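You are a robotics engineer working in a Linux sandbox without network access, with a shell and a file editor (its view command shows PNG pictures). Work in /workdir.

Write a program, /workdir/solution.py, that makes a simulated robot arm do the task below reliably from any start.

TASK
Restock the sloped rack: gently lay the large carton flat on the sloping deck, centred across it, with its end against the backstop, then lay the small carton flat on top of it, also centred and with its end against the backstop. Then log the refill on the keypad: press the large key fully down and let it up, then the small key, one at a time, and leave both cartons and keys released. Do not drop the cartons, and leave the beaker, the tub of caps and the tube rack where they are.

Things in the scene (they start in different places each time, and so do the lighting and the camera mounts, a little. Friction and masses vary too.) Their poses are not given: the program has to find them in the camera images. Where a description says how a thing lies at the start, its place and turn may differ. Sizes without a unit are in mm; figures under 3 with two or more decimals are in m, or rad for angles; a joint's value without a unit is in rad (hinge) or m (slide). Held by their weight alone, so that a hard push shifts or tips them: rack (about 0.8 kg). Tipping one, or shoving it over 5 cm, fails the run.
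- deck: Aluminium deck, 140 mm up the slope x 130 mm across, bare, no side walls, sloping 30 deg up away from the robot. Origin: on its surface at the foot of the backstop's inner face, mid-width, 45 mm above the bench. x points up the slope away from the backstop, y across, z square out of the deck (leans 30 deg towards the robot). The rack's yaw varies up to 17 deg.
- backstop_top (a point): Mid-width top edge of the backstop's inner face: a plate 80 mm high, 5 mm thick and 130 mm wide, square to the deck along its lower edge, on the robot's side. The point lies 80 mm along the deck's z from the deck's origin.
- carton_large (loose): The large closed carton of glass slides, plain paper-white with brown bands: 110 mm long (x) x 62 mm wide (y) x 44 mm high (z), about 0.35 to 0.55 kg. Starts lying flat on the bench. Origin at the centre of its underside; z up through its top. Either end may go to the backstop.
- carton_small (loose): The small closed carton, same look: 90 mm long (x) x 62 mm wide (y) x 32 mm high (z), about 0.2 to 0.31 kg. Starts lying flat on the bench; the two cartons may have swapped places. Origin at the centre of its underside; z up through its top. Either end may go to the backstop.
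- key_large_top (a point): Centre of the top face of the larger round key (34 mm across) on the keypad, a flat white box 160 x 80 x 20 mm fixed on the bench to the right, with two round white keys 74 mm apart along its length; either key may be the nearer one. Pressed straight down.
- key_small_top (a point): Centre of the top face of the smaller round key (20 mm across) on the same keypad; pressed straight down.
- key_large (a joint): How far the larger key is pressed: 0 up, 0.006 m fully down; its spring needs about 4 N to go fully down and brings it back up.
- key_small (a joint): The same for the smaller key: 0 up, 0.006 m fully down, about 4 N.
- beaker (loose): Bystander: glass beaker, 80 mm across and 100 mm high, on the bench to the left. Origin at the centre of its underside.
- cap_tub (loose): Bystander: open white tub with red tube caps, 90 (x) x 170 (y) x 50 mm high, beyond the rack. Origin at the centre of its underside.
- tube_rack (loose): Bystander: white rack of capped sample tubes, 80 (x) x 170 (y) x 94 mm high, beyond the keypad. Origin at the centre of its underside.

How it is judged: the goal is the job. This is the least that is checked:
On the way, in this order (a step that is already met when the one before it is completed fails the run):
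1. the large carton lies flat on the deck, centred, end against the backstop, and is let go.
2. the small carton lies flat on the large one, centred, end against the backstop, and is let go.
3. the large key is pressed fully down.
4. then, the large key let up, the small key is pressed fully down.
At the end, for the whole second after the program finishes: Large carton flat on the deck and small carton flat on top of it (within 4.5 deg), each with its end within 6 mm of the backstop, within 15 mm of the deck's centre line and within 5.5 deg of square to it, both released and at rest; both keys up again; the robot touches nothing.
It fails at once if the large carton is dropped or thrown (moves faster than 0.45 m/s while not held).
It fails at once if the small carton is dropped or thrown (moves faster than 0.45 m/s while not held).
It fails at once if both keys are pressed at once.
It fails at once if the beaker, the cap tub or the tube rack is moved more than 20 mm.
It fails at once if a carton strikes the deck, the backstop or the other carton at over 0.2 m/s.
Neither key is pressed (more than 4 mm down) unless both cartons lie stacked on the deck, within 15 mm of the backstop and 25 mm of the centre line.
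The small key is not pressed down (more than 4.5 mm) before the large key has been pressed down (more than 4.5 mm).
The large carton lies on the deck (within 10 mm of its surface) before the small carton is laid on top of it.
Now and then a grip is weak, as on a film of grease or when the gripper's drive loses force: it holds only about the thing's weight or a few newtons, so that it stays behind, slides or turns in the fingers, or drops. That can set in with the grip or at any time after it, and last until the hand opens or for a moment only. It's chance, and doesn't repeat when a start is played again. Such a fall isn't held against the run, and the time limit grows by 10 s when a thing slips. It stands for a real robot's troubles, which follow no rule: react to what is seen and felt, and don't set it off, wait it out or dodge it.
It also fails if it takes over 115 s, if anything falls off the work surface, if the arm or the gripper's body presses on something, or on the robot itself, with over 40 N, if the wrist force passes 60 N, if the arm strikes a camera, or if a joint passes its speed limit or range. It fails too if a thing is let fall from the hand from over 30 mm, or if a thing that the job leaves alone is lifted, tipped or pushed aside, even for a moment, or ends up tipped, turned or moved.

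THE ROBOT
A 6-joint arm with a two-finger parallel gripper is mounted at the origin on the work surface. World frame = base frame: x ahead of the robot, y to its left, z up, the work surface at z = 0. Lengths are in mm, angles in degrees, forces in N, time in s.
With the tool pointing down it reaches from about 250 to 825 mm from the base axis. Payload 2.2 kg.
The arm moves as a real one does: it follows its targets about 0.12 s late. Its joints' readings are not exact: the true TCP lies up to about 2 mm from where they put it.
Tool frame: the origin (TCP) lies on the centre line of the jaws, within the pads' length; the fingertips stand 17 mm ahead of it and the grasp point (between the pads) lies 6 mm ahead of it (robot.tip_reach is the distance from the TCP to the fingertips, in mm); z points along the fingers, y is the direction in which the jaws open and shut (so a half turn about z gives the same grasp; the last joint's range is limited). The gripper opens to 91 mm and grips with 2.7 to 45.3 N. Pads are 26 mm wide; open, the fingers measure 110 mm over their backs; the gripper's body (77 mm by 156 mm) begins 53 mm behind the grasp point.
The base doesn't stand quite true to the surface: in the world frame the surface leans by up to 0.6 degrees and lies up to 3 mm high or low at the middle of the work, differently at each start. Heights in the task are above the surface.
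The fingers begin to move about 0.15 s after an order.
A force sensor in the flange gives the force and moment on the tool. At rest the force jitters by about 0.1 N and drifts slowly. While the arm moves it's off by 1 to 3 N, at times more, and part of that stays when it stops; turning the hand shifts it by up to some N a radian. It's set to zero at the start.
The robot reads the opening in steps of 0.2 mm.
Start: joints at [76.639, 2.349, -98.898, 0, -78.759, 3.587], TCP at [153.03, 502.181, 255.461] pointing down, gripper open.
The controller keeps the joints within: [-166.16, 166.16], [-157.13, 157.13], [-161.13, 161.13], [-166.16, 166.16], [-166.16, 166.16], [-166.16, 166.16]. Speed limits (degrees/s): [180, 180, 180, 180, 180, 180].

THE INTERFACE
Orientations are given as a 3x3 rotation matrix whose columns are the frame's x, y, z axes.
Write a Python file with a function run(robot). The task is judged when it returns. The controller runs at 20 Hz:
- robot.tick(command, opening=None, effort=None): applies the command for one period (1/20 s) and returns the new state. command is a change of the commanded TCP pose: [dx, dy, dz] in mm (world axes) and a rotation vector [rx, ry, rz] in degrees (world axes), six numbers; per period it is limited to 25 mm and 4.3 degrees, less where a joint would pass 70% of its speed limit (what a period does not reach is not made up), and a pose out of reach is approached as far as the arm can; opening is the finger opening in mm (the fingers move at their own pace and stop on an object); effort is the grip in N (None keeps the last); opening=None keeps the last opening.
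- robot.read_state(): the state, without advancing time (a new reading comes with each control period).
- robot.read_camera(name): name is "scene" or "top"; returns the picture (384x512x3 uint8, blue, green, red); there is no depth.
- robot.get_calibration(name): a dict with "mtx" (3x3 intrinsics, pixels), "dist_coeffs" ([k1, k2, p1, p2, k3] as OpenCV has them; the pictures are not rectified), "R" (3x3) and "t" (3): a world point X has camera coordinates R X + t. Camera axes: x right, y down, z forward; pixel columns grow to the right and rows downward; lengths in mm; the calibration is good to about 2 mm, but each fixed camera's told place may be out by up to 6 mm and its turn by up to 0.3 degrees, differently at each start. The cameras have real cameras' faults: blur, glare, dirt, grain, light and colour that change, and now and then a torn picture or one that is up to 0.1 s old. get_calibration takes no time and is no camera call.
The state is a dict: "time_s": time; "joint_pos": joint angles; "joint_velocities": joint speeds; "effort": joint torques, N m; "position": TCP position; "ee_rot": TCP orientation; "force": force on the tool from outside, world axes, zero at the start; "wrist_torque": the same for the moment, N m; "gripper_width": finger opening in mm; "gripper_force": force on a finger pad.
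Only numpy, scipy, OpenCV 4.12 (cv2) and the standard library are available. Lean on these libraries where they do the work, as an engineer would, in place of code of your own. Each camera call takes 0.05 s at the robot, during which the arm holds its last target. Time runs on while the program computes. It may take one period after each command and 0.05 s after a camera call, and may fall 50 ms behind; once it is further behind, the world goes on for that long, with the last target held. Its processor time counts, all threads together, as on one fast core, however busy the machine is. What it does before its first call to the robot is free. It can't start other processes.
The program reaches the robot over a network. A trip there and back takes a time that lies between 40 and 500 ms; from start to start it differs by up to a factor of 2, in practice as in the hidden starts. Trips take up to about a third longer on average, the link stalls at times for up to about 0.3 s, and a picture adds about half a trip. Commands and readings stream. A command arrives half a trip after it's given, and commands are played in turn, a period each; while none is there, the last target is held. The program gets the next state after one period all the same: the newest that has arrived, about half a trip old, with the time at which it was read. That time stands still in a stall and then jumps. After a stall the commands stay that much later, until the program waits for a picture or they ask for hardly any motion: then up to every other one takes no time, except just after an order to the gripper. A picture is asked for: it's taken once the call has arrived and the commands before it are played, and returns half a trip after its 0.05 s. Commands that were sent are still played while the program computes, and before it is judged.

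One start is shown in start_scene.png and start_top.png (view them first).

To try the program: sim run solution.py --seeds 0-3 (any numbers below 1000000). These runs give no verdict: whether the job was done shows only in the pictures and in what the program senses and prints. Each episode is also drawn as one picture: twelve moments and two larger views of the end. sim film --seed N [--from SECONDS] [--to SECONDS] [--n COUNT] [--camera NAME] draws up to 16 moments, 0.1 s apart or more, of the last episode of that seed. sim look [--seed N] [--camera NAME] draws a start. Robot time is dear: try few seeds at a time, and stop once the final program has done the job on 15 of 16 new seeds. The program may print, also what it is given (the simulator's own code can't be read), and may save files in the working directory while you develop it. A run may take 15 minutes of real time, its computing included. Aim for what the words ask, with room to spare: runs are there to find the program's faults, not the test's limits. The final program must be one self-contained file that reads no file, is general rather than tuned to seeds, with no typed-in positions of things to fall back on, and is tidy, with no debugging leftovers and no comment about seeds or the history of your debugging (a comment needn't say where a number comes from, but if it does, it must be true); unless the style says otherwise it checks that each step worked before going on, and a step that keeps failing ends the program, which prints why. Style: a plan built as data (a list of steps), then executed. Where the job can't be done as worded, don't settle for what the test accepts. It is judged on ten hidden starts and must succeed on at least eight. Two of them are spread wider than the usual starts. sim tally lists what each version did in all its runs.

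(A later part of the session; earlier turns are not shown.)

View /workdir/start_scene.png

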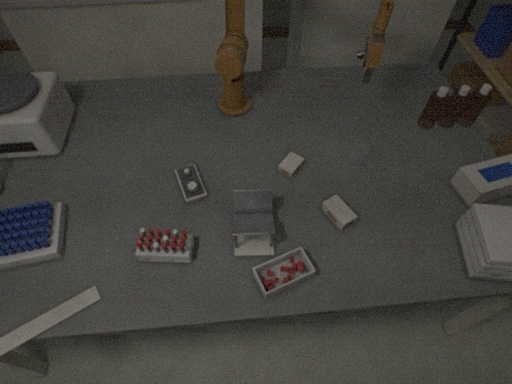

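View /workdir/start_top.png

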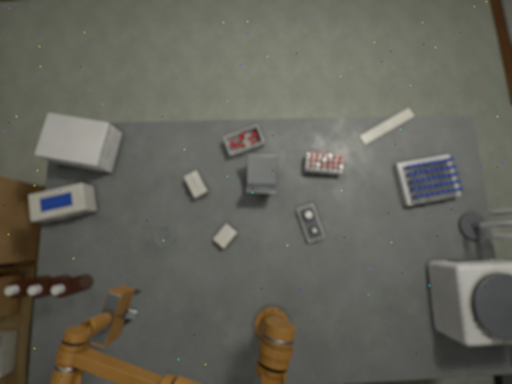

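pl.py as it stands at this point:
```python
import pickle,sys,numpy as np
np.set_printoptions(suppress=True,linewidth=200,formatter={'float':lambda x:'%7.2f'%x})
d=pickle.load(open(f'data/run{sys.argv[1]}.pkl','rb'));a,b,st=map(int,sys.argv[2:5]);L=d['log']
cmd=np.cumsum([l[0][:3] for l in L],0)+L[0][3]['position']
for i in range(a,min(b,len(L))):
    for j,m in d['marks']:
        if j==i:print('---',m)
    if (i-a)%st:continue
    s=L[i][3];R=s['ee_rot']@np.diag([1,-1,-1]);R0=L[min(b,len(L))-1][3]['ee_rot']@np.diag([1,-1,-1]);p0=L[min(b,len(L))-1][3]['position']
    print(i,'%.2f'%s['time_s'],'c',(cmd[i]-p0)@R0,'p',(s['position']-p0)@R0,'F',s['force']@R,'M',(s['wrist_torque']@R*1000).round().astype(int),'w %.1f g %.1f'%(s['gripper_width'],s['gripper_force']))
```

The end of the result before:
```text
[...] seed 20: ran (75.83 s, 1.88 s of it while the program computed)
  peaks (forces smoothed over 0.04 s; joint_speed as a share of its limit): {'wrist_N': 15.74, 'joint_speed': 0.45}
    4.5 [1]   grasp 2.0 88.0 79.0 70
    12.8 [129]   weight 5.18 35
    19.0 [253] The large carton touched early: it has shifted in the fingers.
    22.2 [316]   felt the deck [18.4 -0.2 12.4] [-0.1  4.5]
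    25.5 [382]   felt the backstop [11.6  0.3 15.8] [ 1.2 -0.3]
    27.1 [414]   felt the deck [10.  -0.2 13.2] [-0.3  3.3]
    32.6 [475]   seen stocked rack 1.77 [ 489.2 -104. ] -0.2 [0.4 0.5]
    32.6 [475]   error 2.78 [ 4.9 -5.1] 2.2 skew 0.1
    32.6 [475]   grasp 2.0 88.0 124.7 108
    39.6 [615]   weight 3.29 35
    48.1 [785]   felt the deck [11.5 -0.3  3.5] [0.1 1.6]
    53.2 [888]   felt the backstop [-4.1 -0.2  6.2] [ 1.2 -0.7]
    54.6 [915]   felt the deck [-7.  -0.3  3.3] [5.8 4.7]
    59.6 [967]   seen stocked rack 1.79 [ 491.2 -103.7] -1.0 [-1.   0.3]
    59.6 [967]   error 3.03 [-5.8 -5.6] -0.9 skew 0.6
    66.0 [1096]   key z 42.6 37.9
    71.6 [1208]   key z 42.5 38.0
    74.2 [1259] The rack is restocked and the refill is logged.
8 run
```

```bash
cd /workdir; python3 pl.py 18 366 412 2; echo; python3 pl.py 14 797 842 2; echo; python3 pl.py 20 126 432 6; echo; python3 pl.py 20 884 934 2
```

```text
366 24.52 c [  -0.49   -0.40   -0.70] p [   1.87   -0.04   -0.00] F [   3.74    2.99   -5.90] M [ -68  619 -218] w 62.0 g 11.2
368 24.63 c [  -0.89   -0.40   -0.70] p [   1.41   -0.04    0.00] F [   3.89    2.97   -5.90] M [ -66  618 -214] w 62.0 g 11.2
370 24.71 c [  -1.29   -0.40   -0.70] p [   1.11   -0.04    0.00] F [   3.89    2.75   -6.03] M [ -76  616 -210] w 62.0 g 11.2
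372 24.78 c [  -1.69   -0.40   -0.70] p [   0.82   -0.04    0.00] F [   4.00    2.90   -6.10] M [ -72  613 -218] w 62.0 g 11.2
374 24.93 c [  -2.09   -0.40   -0.69] p [   0.55   -0.00    0.10] F [   4.83    2.51   -6.38] M [-121  454 -187] w 62.0 g 11.2
---   felt the backstop [3.9 0.4 5.3] [ 1.1 -0.5]
376 25.01 c [  -0.43   -0.40   -0.70] p [   0.50    0.01    0.17] F [   5.75    2.45   -6.27] M [-162  335 -158] w 62.0 g 11.2
378 25.10 c [  -0.43   -0.40   -0.85] p [   0.40    0.05    0.25] F [   6.25    2.53   -6.37] M [-142  231 -144] w 62.0 g 11.2
380 25.23 c [  -0.43   -0.40   -1.15] p [   0.15    0.20    0.36] F [   6.92    2.97   -5.60] M [-113  117 -138] w 62.0 g 11.2
382 25.32 c [  -0.43   -0.40   -1.45] p [  -0.10    0.29    0.44] F [   7.45    3.30   -5.02] M [ -89   22 -132] w 62.0 g 11.2
384 25.43 c [  -0.43   -0.40   -1.75] p [  -0.38    0.32    0.46] F [   6.55    3.51   -5.07] M [ -26   79 -159] w 62.0 g 3.7
386 25.52 c [  -0.43   -0.40   -2.05] p [  -0.38    0.32    0.45] F [   6.70    3.49   -5.14] M [ -23   94 -165] w 62.0 g 3.7
388 25.63 c [  -0.43   -0.40   -2.35] p [  -0.38    0.33    0.46] F [   6.19    3.42   -2.62] M [ -62  227 -158] w 62.0 g 3.7
---   felt the deck [2.9 0.7 5.6] [2.  3.5]
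390 25.72 c [  -0.43   -0.40   -0.54] p [  -0.41    0.30    0.44] F [   6.26    2.60   -1.56] M [-116  237 -180] w 62.0 g 3.7
392 25.82 c [  -0.43   -0.40   -0.54] p [  -1.05    0.28   -0.23] F [   6.34    4.06   -2.12] M [ 202  227 -188] w 62.0 g 3.7
394 25.93 c [  -0.43   -0.40   -0.54] p [  -1.99    0.20   -1.20] F [   6.32    5.18   -2.57] M [ 410  221 -194] w 62.0 g 3.7
396 26.02 c [  -0.43   -0.40   -0.54] p [  -2.61    0.13   -1.82] F [   6.18    4.93   -1.99] M [ 411  215 -202] w 62.0 g 3.7
398 26.12 c [  -0.43   -0.40   -0.54] p [  -2.89    0.14   -2.23] F [   5.69    3.79   -2.63] M [ 140  290 -202] w 62.0 g 3.7
400 26.22 c [  -0.43   -0.40   -0.54] p [  -2.80    0.14   -2.21] F [   5.14    3.74   -2.22] M [  68  331 -210] w 62.0 g 3.7
402 26.33 c [  -0.43   -0.40   -0.54] p [  -1.65    0.55   -1.78] F [   5.81    2.72   -2.10] M [ -69  251 -211] w 68.1 g 0.0
404 26.39 c [  -0.43   -0.40   -0.54] p [  -1.09    0.68   -1.40] F [   6.04    2.49   -2.22] M [ -70  249 -207] w 74.1 g 0.0
406 26.52 c [  -0.43   -0.40   -0.54] p [  -0.32    0.46   -0.59] F [   5.18    2.52   -2.17] M [ -76  258 -200] w 86.3 g 0.0
--- > inspect the large carton 
408 26.63 c [  -0.43   -0.40    2.41] p [  -0.13    0.14   -0.22] F [   5.44    2.53   -2.57] M [ -74  253 -203] w 87.8 g 0.0
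410 26.72 c [  -0.41   -0.40    9.30] p [  -0.03    0.03   -0.06] F [   5.59    2.72   -2.62] M [ -69  252 -203] w 88.0 g 0.0

797 47.79 c [   0.83   -0.06    1.53] p [   3.26    0.26    2.15] F [  -0.51    0.63   -2.63] M [-31 536 -11] w 62.0 g 7.4
799 47.90 c [   0.43   -0.06    1.52] p [   2.83    0.26    2.14] F [  -0.44    0.38   -2.62] M [-30 535 -20] w 62.0 g 7.4
801 47.98 c [   0.03   -0.06    1.52] p [   2.75    0.23    2.21] F [   0.28    0.86   -2.44] M [ -4 411 -43] w 62.0 g 7.4
---   felt the backstop [ 2.8 -0.   3.7] [ 0.9 -0.1]
803 48.08 c [   1.10   -0.06    1.53] p [   2.69    0.22    2.31] F [   0.74    0.82   -3.05] M [  6 268 -69] w 62.0 g 7.4
805 48.20 c [   1.10   -0.06    1.38] p [   2.64    0.20    2.42] F [   2.05    1.08   -3.13] M [  16   40 -102] w 62.0 g 7.4
807 48.30 c [   1.10   -0.06    1.08] p [   2.44    0.09    2.52] F [   2.78    0.99   -3.28] M [ -28  -53 -103] w 62.0 g 7.4
809 48.40 c [   1.10   -0.06    0.78] p [   2.17   -0.04    2.64] F [   2.78    0.48   -2.04] M [ -25 -160 -111] w 62.0 g 7.4
811 48.49 c [   1.11   -0.06    0.48] p [   2.03   -0.11    2.70] F [   3.47    0.44   -1.97] M [ -50 -172 -110] w 62.0 g 3.0
813 48.60 c [   1.11   -0.06    0.18] p [   2.03   -0.11    2.70] F [   3.26    0.41   -1.85] M [ -55 -161 -113] w 62.0 g 3.0
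815 48.66 c [   1.11   -0.06   -0.12] p [   1.74   -0.03    2.59] F [   0.22    1.37   -1.23] M [213 338 -29] w 62.0 g 3.1
817 48.78 c [   1.11   -0.06   -0.42] p [   1.83   -0.04    2.65] F [   0.46    1.51   -0.34] M [ 74 342 -21] w 62.0 g 3.0
819 48.89 c [   1.11   -0.06   -0.72] p [   1.82   -0.05    2.60] F [   1.07    1.47   -0.08] M [ 87 295 -25] w 62.0 g 3.0
---   felt the deck [ 1.6 -0.3  3.7] [1.3 2.4]
821 48.98 c [   1.11   -0.06    0.53] p [   1.21   -0.02    1.89] F [   1.01    0.72   -0.15] M [-13 305 -23] w 62.0 g 3.0
823 49.08 c [   1.11   -0.06    0.53] p [   0.51   -0.01    1.06] F [   0.62   -0.36   -0.40] M [-212  301  -20] w 62.0 g 3.0
825 49.18 c [   1.11   -0.06    0.53] p [  -0.17   -0.00    0.26] F [   1.06   -1.08   -0.41] M [-380  302  -15] w 62.0 g 3.0
827 49.30 c [   1.11   -0.06    0.53] p [  -0.71    0.05   -0.38] F [   0.65   -0.61   -0.93] M [-385  298  -16] w 62.0 g 3.0
829 49.40 c [   1.11   -0.06    0.53] p [  -0.92    0.08   -0.61] F [   0.34   -0.04   -0.65] M [-273  335  -11] w 62.0 g 3.0
831 49.50 c [   1.11   -0.06    0.53] p [  -0.92    0.10   -0.61] F [   0.70    0.20   -0.57] M [-109  310   -9] w 62.2 g 0.1
833 49.60 c [   1.11   -0.06    0.53] p [  -0.94    0.13   -0.62] F [   0.55    0.59   -0.45] M [-39 314  -9] w 69.7 g 0.0
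835 49.70 c [   1.11   -0.06    0.53] p [  -0.93    0.13   -0.62] F [   0.33    0.69   -0.59] M [-30 318  -4] w 80.5 g 0.0
--- > inspect the small carton 
837 49.80 c [   1.10   -0.06    1.44] p [  -0.93    0.13   -0.62] F [   0.77    0.79   -0.75] M [-33 318  -7] w 87.0 g 0.0
839 49.89 c [   1.09   -0.06    5.97] p [  -0.93    0.13   -0.61] F [   0.40    0.71   -0.52] M [-26 321 -11] w 87.8 g 0.0
841 49.98 c [   1.06   -0.05   14.13] p [   0.00    0.00    0.00] F [   0.44    0.27   -0.40] M [-28 315  -2] w 88.0 g 0.0

126 12.73 c [-166.07  404.08   10.31] p [-168.19  402.57    9.80] F [  -0.21   -0.34   -5.05] M [-9 14 14] w 61.9 g 35.0
---   weight 5.18 35
--- > carry the large carton 
132 13.03 c [-159.82  404.07   21.03] p [-167.75  402.72   10.24] F [   0.60    0.14   -4.87] M [-6 18  8] w 61.9 g 35.0
138 13.32 c [-133.61  404.04   66.06] p [-165.83  404.02   10.73] F [   0.47    0.08   -5.20] M [ 1 24 12] w 61.9 g 35.0
144 13.62 c [-105.52  404.00  114.30] p [-154.93  403.89   29.74] F [   1.28   -0.22   -4.96] M [-11  13   9] w 61.9 g 35.0
150 13.94 c [ -95.62  402.21  130.07] p [-124.19  404.33   81.60] F [   0.88    0.64   -5.47] M [-1 14  7] w 61.9 g 35.0
156 14.24 c [ -81.22  354.27  121.61] p [ -99.39  404.57  123.66] F [  -0.30    1.03   -4.40] M [-6 17  3] w 61.9 g 35.0
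162 14.54 c [ -56.20  269.46  106.74] p [ -89.02  396.75  132.19] F [   1.21   -0.14   -5.23] M [ 66 -37  18] w 61.9 g 35.0
168 14.79 c [ -31.73  185.43   91.96] p [ -74.37  346.20  122.92] F [   0.32   -2.24   -5.50] M [ 3 92 30] w 61.9 g 35.0
174 15.12 c [  -7.50  102.33   77.10] p [ -46.66  251.37  106.72] F [  -1.28   -2.02   -3.45] M [-52 299  68] w 61.9 g 35.0
180 15.43 c [  15.27   25.31   62.94] p [ -22.48  167.27   91.99] F [   4.11   -4.16   -2.82] M [-74 444  95] w 61.9 g 35.0
186 15.72 c [  22.77   -0.20   57.42] p [   2.66   84.27   78.69] F [   2.21   -3.95   -5.10] M [-59 574 125] w 61.9 g 35.0
192 16.04 c [  18.91   -0.18   38.47] p [  22.93   14.18   65.86] F [   2.73   -3.82   -5.09] M [-104  702  150] w 61.9 g 35.0
198 16.32 c [  15.79   -0.17   23.17] p [  25.39    0.32   57.62] F [   3.79   -4.00   -3.36] M [-54 681 166] w 61.9 g 35.0
204 16.62 c [  15.79   -0.17   23.17] p [  17.76   -1.77   33.67] F [   5.15   -3.36   -5.32] M [-76 728 159] w 61.9 g 35.0
210 16.93 c [  15.79   -0.17   23.17] p [  15.94   -0.47   23.70] F [   4.25   -4.02   -4.02] M [-49 706 160] w 61.9 g 35.0
--- > lay the large carton 
216 17.23 c [  15.72   -0.17   23.04] p [  16.13    0.14   23.62] F [   4.25   -3.96   -4.44] M [-51 716 162] w 61.9 g 35.0
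222 17.54 c [  13.79   -0.17   19.74] p [  16.14    0.20   23.62] F [   4.13   -3.95   -4.32] M [-65 713 162] w 61.9 g 12.3
228 17.79 c [  11.13   -0.17   15.16] p [  16.62    0.06   23.63] F [   4.43   -4.00   -4.33] M [-60 660 160] w 61.9 g 12.4
234 18.10 c [   8.47   -0.16   10.58] p [  13.83    0.25   19.55] F [   4.26   -3.68   -3.96] M [-52 693 164] w 61.9 g 12.4
240 18.41 c [   5.80   -0.16    6.00] p [  10.98    0.28   14.61] F [   3.77   -3.56   -4.79] M [-52 687 161] w 61.9 g 12.4
246 18.72 c [   3.14   -0.16    1.42] p [   8.23    0.31    9.88] F [   4.44   -4.14   -3.83] M [-56 683 175] w 61.9 g 12.4
252 19.04 c [   0.92   -0.16   -2.39] p [   5.51    0.32    5.07] F [   3.41   -3.22    1.45] M [ -7 641 175] w 61.9 g 12.4
--- The large carton touched early: it has shifted in the fingers.
258 19.34 c [   5.54   -0.16    5.07] p [   3.10    0.30    0.56] F [   3.93   -4.29    0.96] M [-123  558  152] w 61.9 g 12.4
264 19.64 c [   5.54   -0.16    5.07] p [   0.70    1.41    1.34] F [   4.31   -3.70   -4.66] M [-24 698 154] w 61.9 g 12.3
270 19.91 c [   5.54   -0.16    5.07] p [   1.63    1.00    3.52] F [   3.90   -3.67   -4.18] M [-36 710 164] w 61.9 g 12.3
276 20.23 c [   5.53   -0.16    4.17] p [   5.46    0.42    5.45] F [   3.54   -3.43   -4.54] M [-46 708 154] w 61.9 g 12.3
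282 20.54 c [   5.53   -0.16    3.27] p [   6.25    0.30    5.74] F [   3.19   -3.71   -8.09] M [-97 881 165] w 62.0 g 4.1
288 20.83 c [   5.53   -0.16    2.37] p [   6.59    0.28    5.92] F [   3.71   -3.68   -4.65] M [-39 712 159] w 62.0 g 4.1
294 21.12 c [   5.52   -0.16    1.47] p [   6.00    0.07    4.29] F [   4.03   -3.51   -4.87] M [-35 694 166] w 62.0 g 4.1
300 21.39 c [   5.52   -0.16    0.57] p [   5.50   -0.10    2.94] F [   3.40   -3.46   -2.58] M [ 14 749 172] w 62.0 g 4.1
306 21.73 c [   5.52   -0.16   -0.33] p [   6.26   -0.44    2.06] F [   3.39   -3.33   -2.64] M [ 13 719 178] w 62.0 g 4.1
312 22.00 c [   5.51   -0.16   -1.23] p [   6.07   -0.50    1.18] F [   3.17   -4.59   -2.26] M [-83 746 162] w 62.0 g 4.1
---   felt the deck [18.4 -0.2 12.4] [-0.1  4.5]
318 22.32 c [   6.13   -0.16    3.13] p [   6.48   -0.15    0.42] F [   3.62   -4.72   -0.02] M [-133  704  125] w 62.0 g 4.1
324 22.64 c [   6.13   -0.16    3.13] p [   7.50    0.09   -0.24] F [   4.86   -3.61    4.68] M [111 484  73] w 61.9 g 12.4
330 22.93 c [   5.73   -0.16    3.13] p [   7.71    0.70    2.31] F [   4.15   -3.63   -4.59] M [-55 700 170] w 61.9 g 12.3
336 23.23 c [   4.53   -0.16    3.14] p [   8.43    0.79    3.90] F [   3.94   -3.29   -4.80] M [-35 701 163] w 61.9 g 12.3
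342 23.54 c [   3.33   -0.16    3.14] p [   7.60    0.74    4.26] F [   4.23   -3.76   -4.33] M [-48 697 169] w 61.9 g 12.3
348 23.84 c [   2.13   -0.16    3.15] p [   4.79    1.15    3.78] F [   4.66   -3.86   -4.78] M [-44 692 166] w 61.9 g 12.3
354 24.12 c [   0.93   -0.16    3.15] p [   3.78    0.38    3.82] F [   4.15   -3.55   -4.96] M [-48 684 167] w 61.9 g 12.3
360 24.43 c [  -0.27   -0.16    3.16] p [   2.21    0.15    3.84] F [   4.35   -3.70   -5.05] M [-45 687 167] w 61.9 g 12.3
366 24.74 c [  -1.47   -0.16    3.16] p [   1.42   -0.08    3.86] F [   4.27   -3.74   -4.42] M [-58 693 163] w 61.9 g 12.3
372 25.02 c [  -2.67   -0.16    3.16] p [   0.46    0.14    3.81] F [   3.83   -4.01   -4.55] M [-47 692 165] w 61.9 g 12.3
378 25.33 c [  -3.87   -0.16    3.17] p [  -0.62    0.16    3.84] F [   4.61   -3.39   -4.91] M [-30 617 173] w 61.9 g 12.3
---   felt the backstop [11.6  0.3 15.8] [ 1.2 -0.3]
384 25.58 c [  -1.68   -0.16    3.01] p [  -0.78    0.18    4.08] F [   6.36   -2.83   -4.78] M [ 76 259 192] w 61.9 g 12.3
390 25.93 c [  -1.68   -0.16    2.11] p [  -2.39    0.10    4.15] F [   7.88   -3.30   -3.20] M [-13  86 242] w 61.9 g 12.4
396 26.24 c [  -1.69   -0.16    1.21] p [  -3.29    0.06    3.94] F [   6.32   -3.66   -3.53] M [-43 255 219] w 62.0 g 4.1
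402 26.52 c [  -1.69   -0.16    0.31] p [  -4.07    0.05    2.51] F [   5.73   -3.81   -4.08] M [-49 425 193] w 62.0 g 4.1
408 26.83 c [  -1.69   -0.16   -0.59] p [  -2.93   -0.22    1.72] F [   3.27   -3.30   -1.52] M [-86 834 143] w 62.0 g 4.1
---   felt the deck [10.  -0.2 13.2] [-0.3  3.3]
414 27.12 c [  -1.69   -0.16    0.43] p [  -1.94   -0.38    1.27] F [   3.75   -3.57   -1.94] M [-110  793  146] w 62.0 g 4.1
420 27.43 c [  -1.69   -0.16    0.43] p [  -0.73   -0.12    0.52] F [   3.67   -3.95    0.89] M [-301  727  209] w 62.0 g 4.1
426 27.74 c [  -1.69   -0.16    0.43] p [  -0.03   -0.02    0.01] F [   5.09   -3.32    3.09] M [-182  520  221] w 62.0 g 4.1

884 53.07 c [   0.97    0.10    3.98] p [   3.56    0.46    4.64] F [   5.31   -3.91   -2.99] M [-43 510 170] w 62.0 g 8.6
886 53.19 c [   0.57    0.10    3.98] p [   3.40    0.44    4.72] F [   5.86   -3.28   -3.16] M [ -3 339 186] w 62.0 g 8.6
---   felt the backstop [-4.1 -0.2  6.2] [ 1.2 -0.7]
888 53.28 c [   1.97    0.11    3.98] p [   3.35    0.42    4.81] F [   6.82   -3.25   -3.40] M [ 20 195 203] w 62.0 g 8.6
890 53.39 c [   1.97    0.11    3.83] p [   3.31    0.41    4.92] F [   8.07   -2.74   -3.82] M [ 51 -16 226] w 62.0 g 8.6
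892 53.48 c [   1.97    0.11    3.53] p [   3.21    0.41    4.99] F [   8.44   -2.60   -3.33] M [ 87 -91 229] w 62.0 g 8.6
894 53.54 c [   1.97    0.11    3.23] p [   3.05    0.42    5.05] F [   8.68   -2.27   -2.92] M [ 104 -182  233] w 62.0 g 8.6
896 53.66 c [   1.97    0.11    2.93] p [   2.75    0.41    5.17] F [   9.87   -2.81   -1.55] M [ 112 -329  250] w 62.0 g 8.6
898 53.77 c [   1.97    0.11    2.63] p [   2.60    0.40    5.20] F [   9.62   -2.64   -1.71] M [ 100 -271  239] w 62.0 g 3.0
900 53.86 c [   1.97    0.11    2.33] p [   2.60    0.40    5.20] F [   9.34   -2.50   -1.89] M [ 106 -275  237] w 62.0 g 3.0
902 53.95 c [   1.97    0.11    2.03] p [   2.60    0.40    5.20] F [   9.17   -2.65   -1.92] M [ 107 -272  245] w 62.0 g 3.0
904 54.08 c [   1.98    0.11    1.73] p [   2.47    0.38    4.94] F [  11.32   -3.11   -0.96] M [  57 -626  247] w 62.0 g 3.0
906 54.17 c [   1.98    0.11    1.43] p [   2.02    0.33    4.16] F [  10.85   -3.20   -0.30] M [ -22 -578  167] w 62.0 g 3.0
908 54.28 c [   1.98    0.11    1.13] p [   1.40    0.32    3.33] F [  10.99   -3.51   -0.66] M [ -45 -564  160] w 62.0 g 3.0
910 54.38 c [   1.98    0.11    0.83] p [   0.99    0.31    2.71] F [  11.16   -3.37   -0.47] M [ -33 -567  167] w 62.0 g 3.0
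912 54.49 c [   1.98    0.11    0.53] p [   0.72    0.27    2.20] F [  11.17   -3.30   -0.18] M [ -26 -578  165] w 62.0 g 3.0
914 54.59 c [   1.98    0.11    0.23] p [   0.57    0.25    1.89] F [  10.57   -2.34    3.81] M [ 114 -488  220] w 62.0 g 3.0
---   felt the deck [-7.  -0.3  3.3] [5.8 4.7]
916 54.68 c [   1.98    0.11    0.23] p [   0.55    0.25    1.76] F [   8.10   -2.62    5.98] M [159 -69 224] w 62.0 g 3.0
918 54.79 c [   1.98    0.11    0.23] p [   0.45    0.24    1.50] F [   8.37   -2.29    5.82] M [203 -98 213] w 62.0 g 3.0
920 54.87 c [   1.98    0.11    0.23] p [   0.37    0.24    1.31] F [   8.70   -2.05    5.96] M [ 207 -120  219] w 62.0 g 3.0
922 54.98 c [   1.98    0.11    0.23] p [   0.24    0.23    0.98] F [   7.99   -1.62    6.12] M [389 -35 215] w 62.0 g 3.0
924 55.07 c [   1.98    0.11    0.23] p [   0.12    0.22    0.67] F [   8.56   -0.41    5.94] M [548 -76 200] w 62.0 g 3.0
926 55.19 c [   1.98    0.11    0.23] p [   0.05    0.21    0.52] F [   7.98   -0.14    5.65] M [627 -86 197] w 62.0 g 3.0
928 55.28 c [   1.98    0.11    0.23] p [  -0.52    0.20    0.12] F [   5.78   -3.00   -0.40] M [-21 302 168] w 68.1 g 0.0
930 55.33 c [   1.98    0.11    0.23] p [  -0.37    0.12    0.03] F [   6.73   -3.97   -0.54] M [-63 262 158] w 73.1 g 0.0
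--- > inspect the small carton 
932 55.48 c [   1.98    0.11    1.19] p [  -0.06    0.02    0.00] F [   6.77   -3.54   -0.30] M [-46 239 166] w 86.7 g 0.0
```

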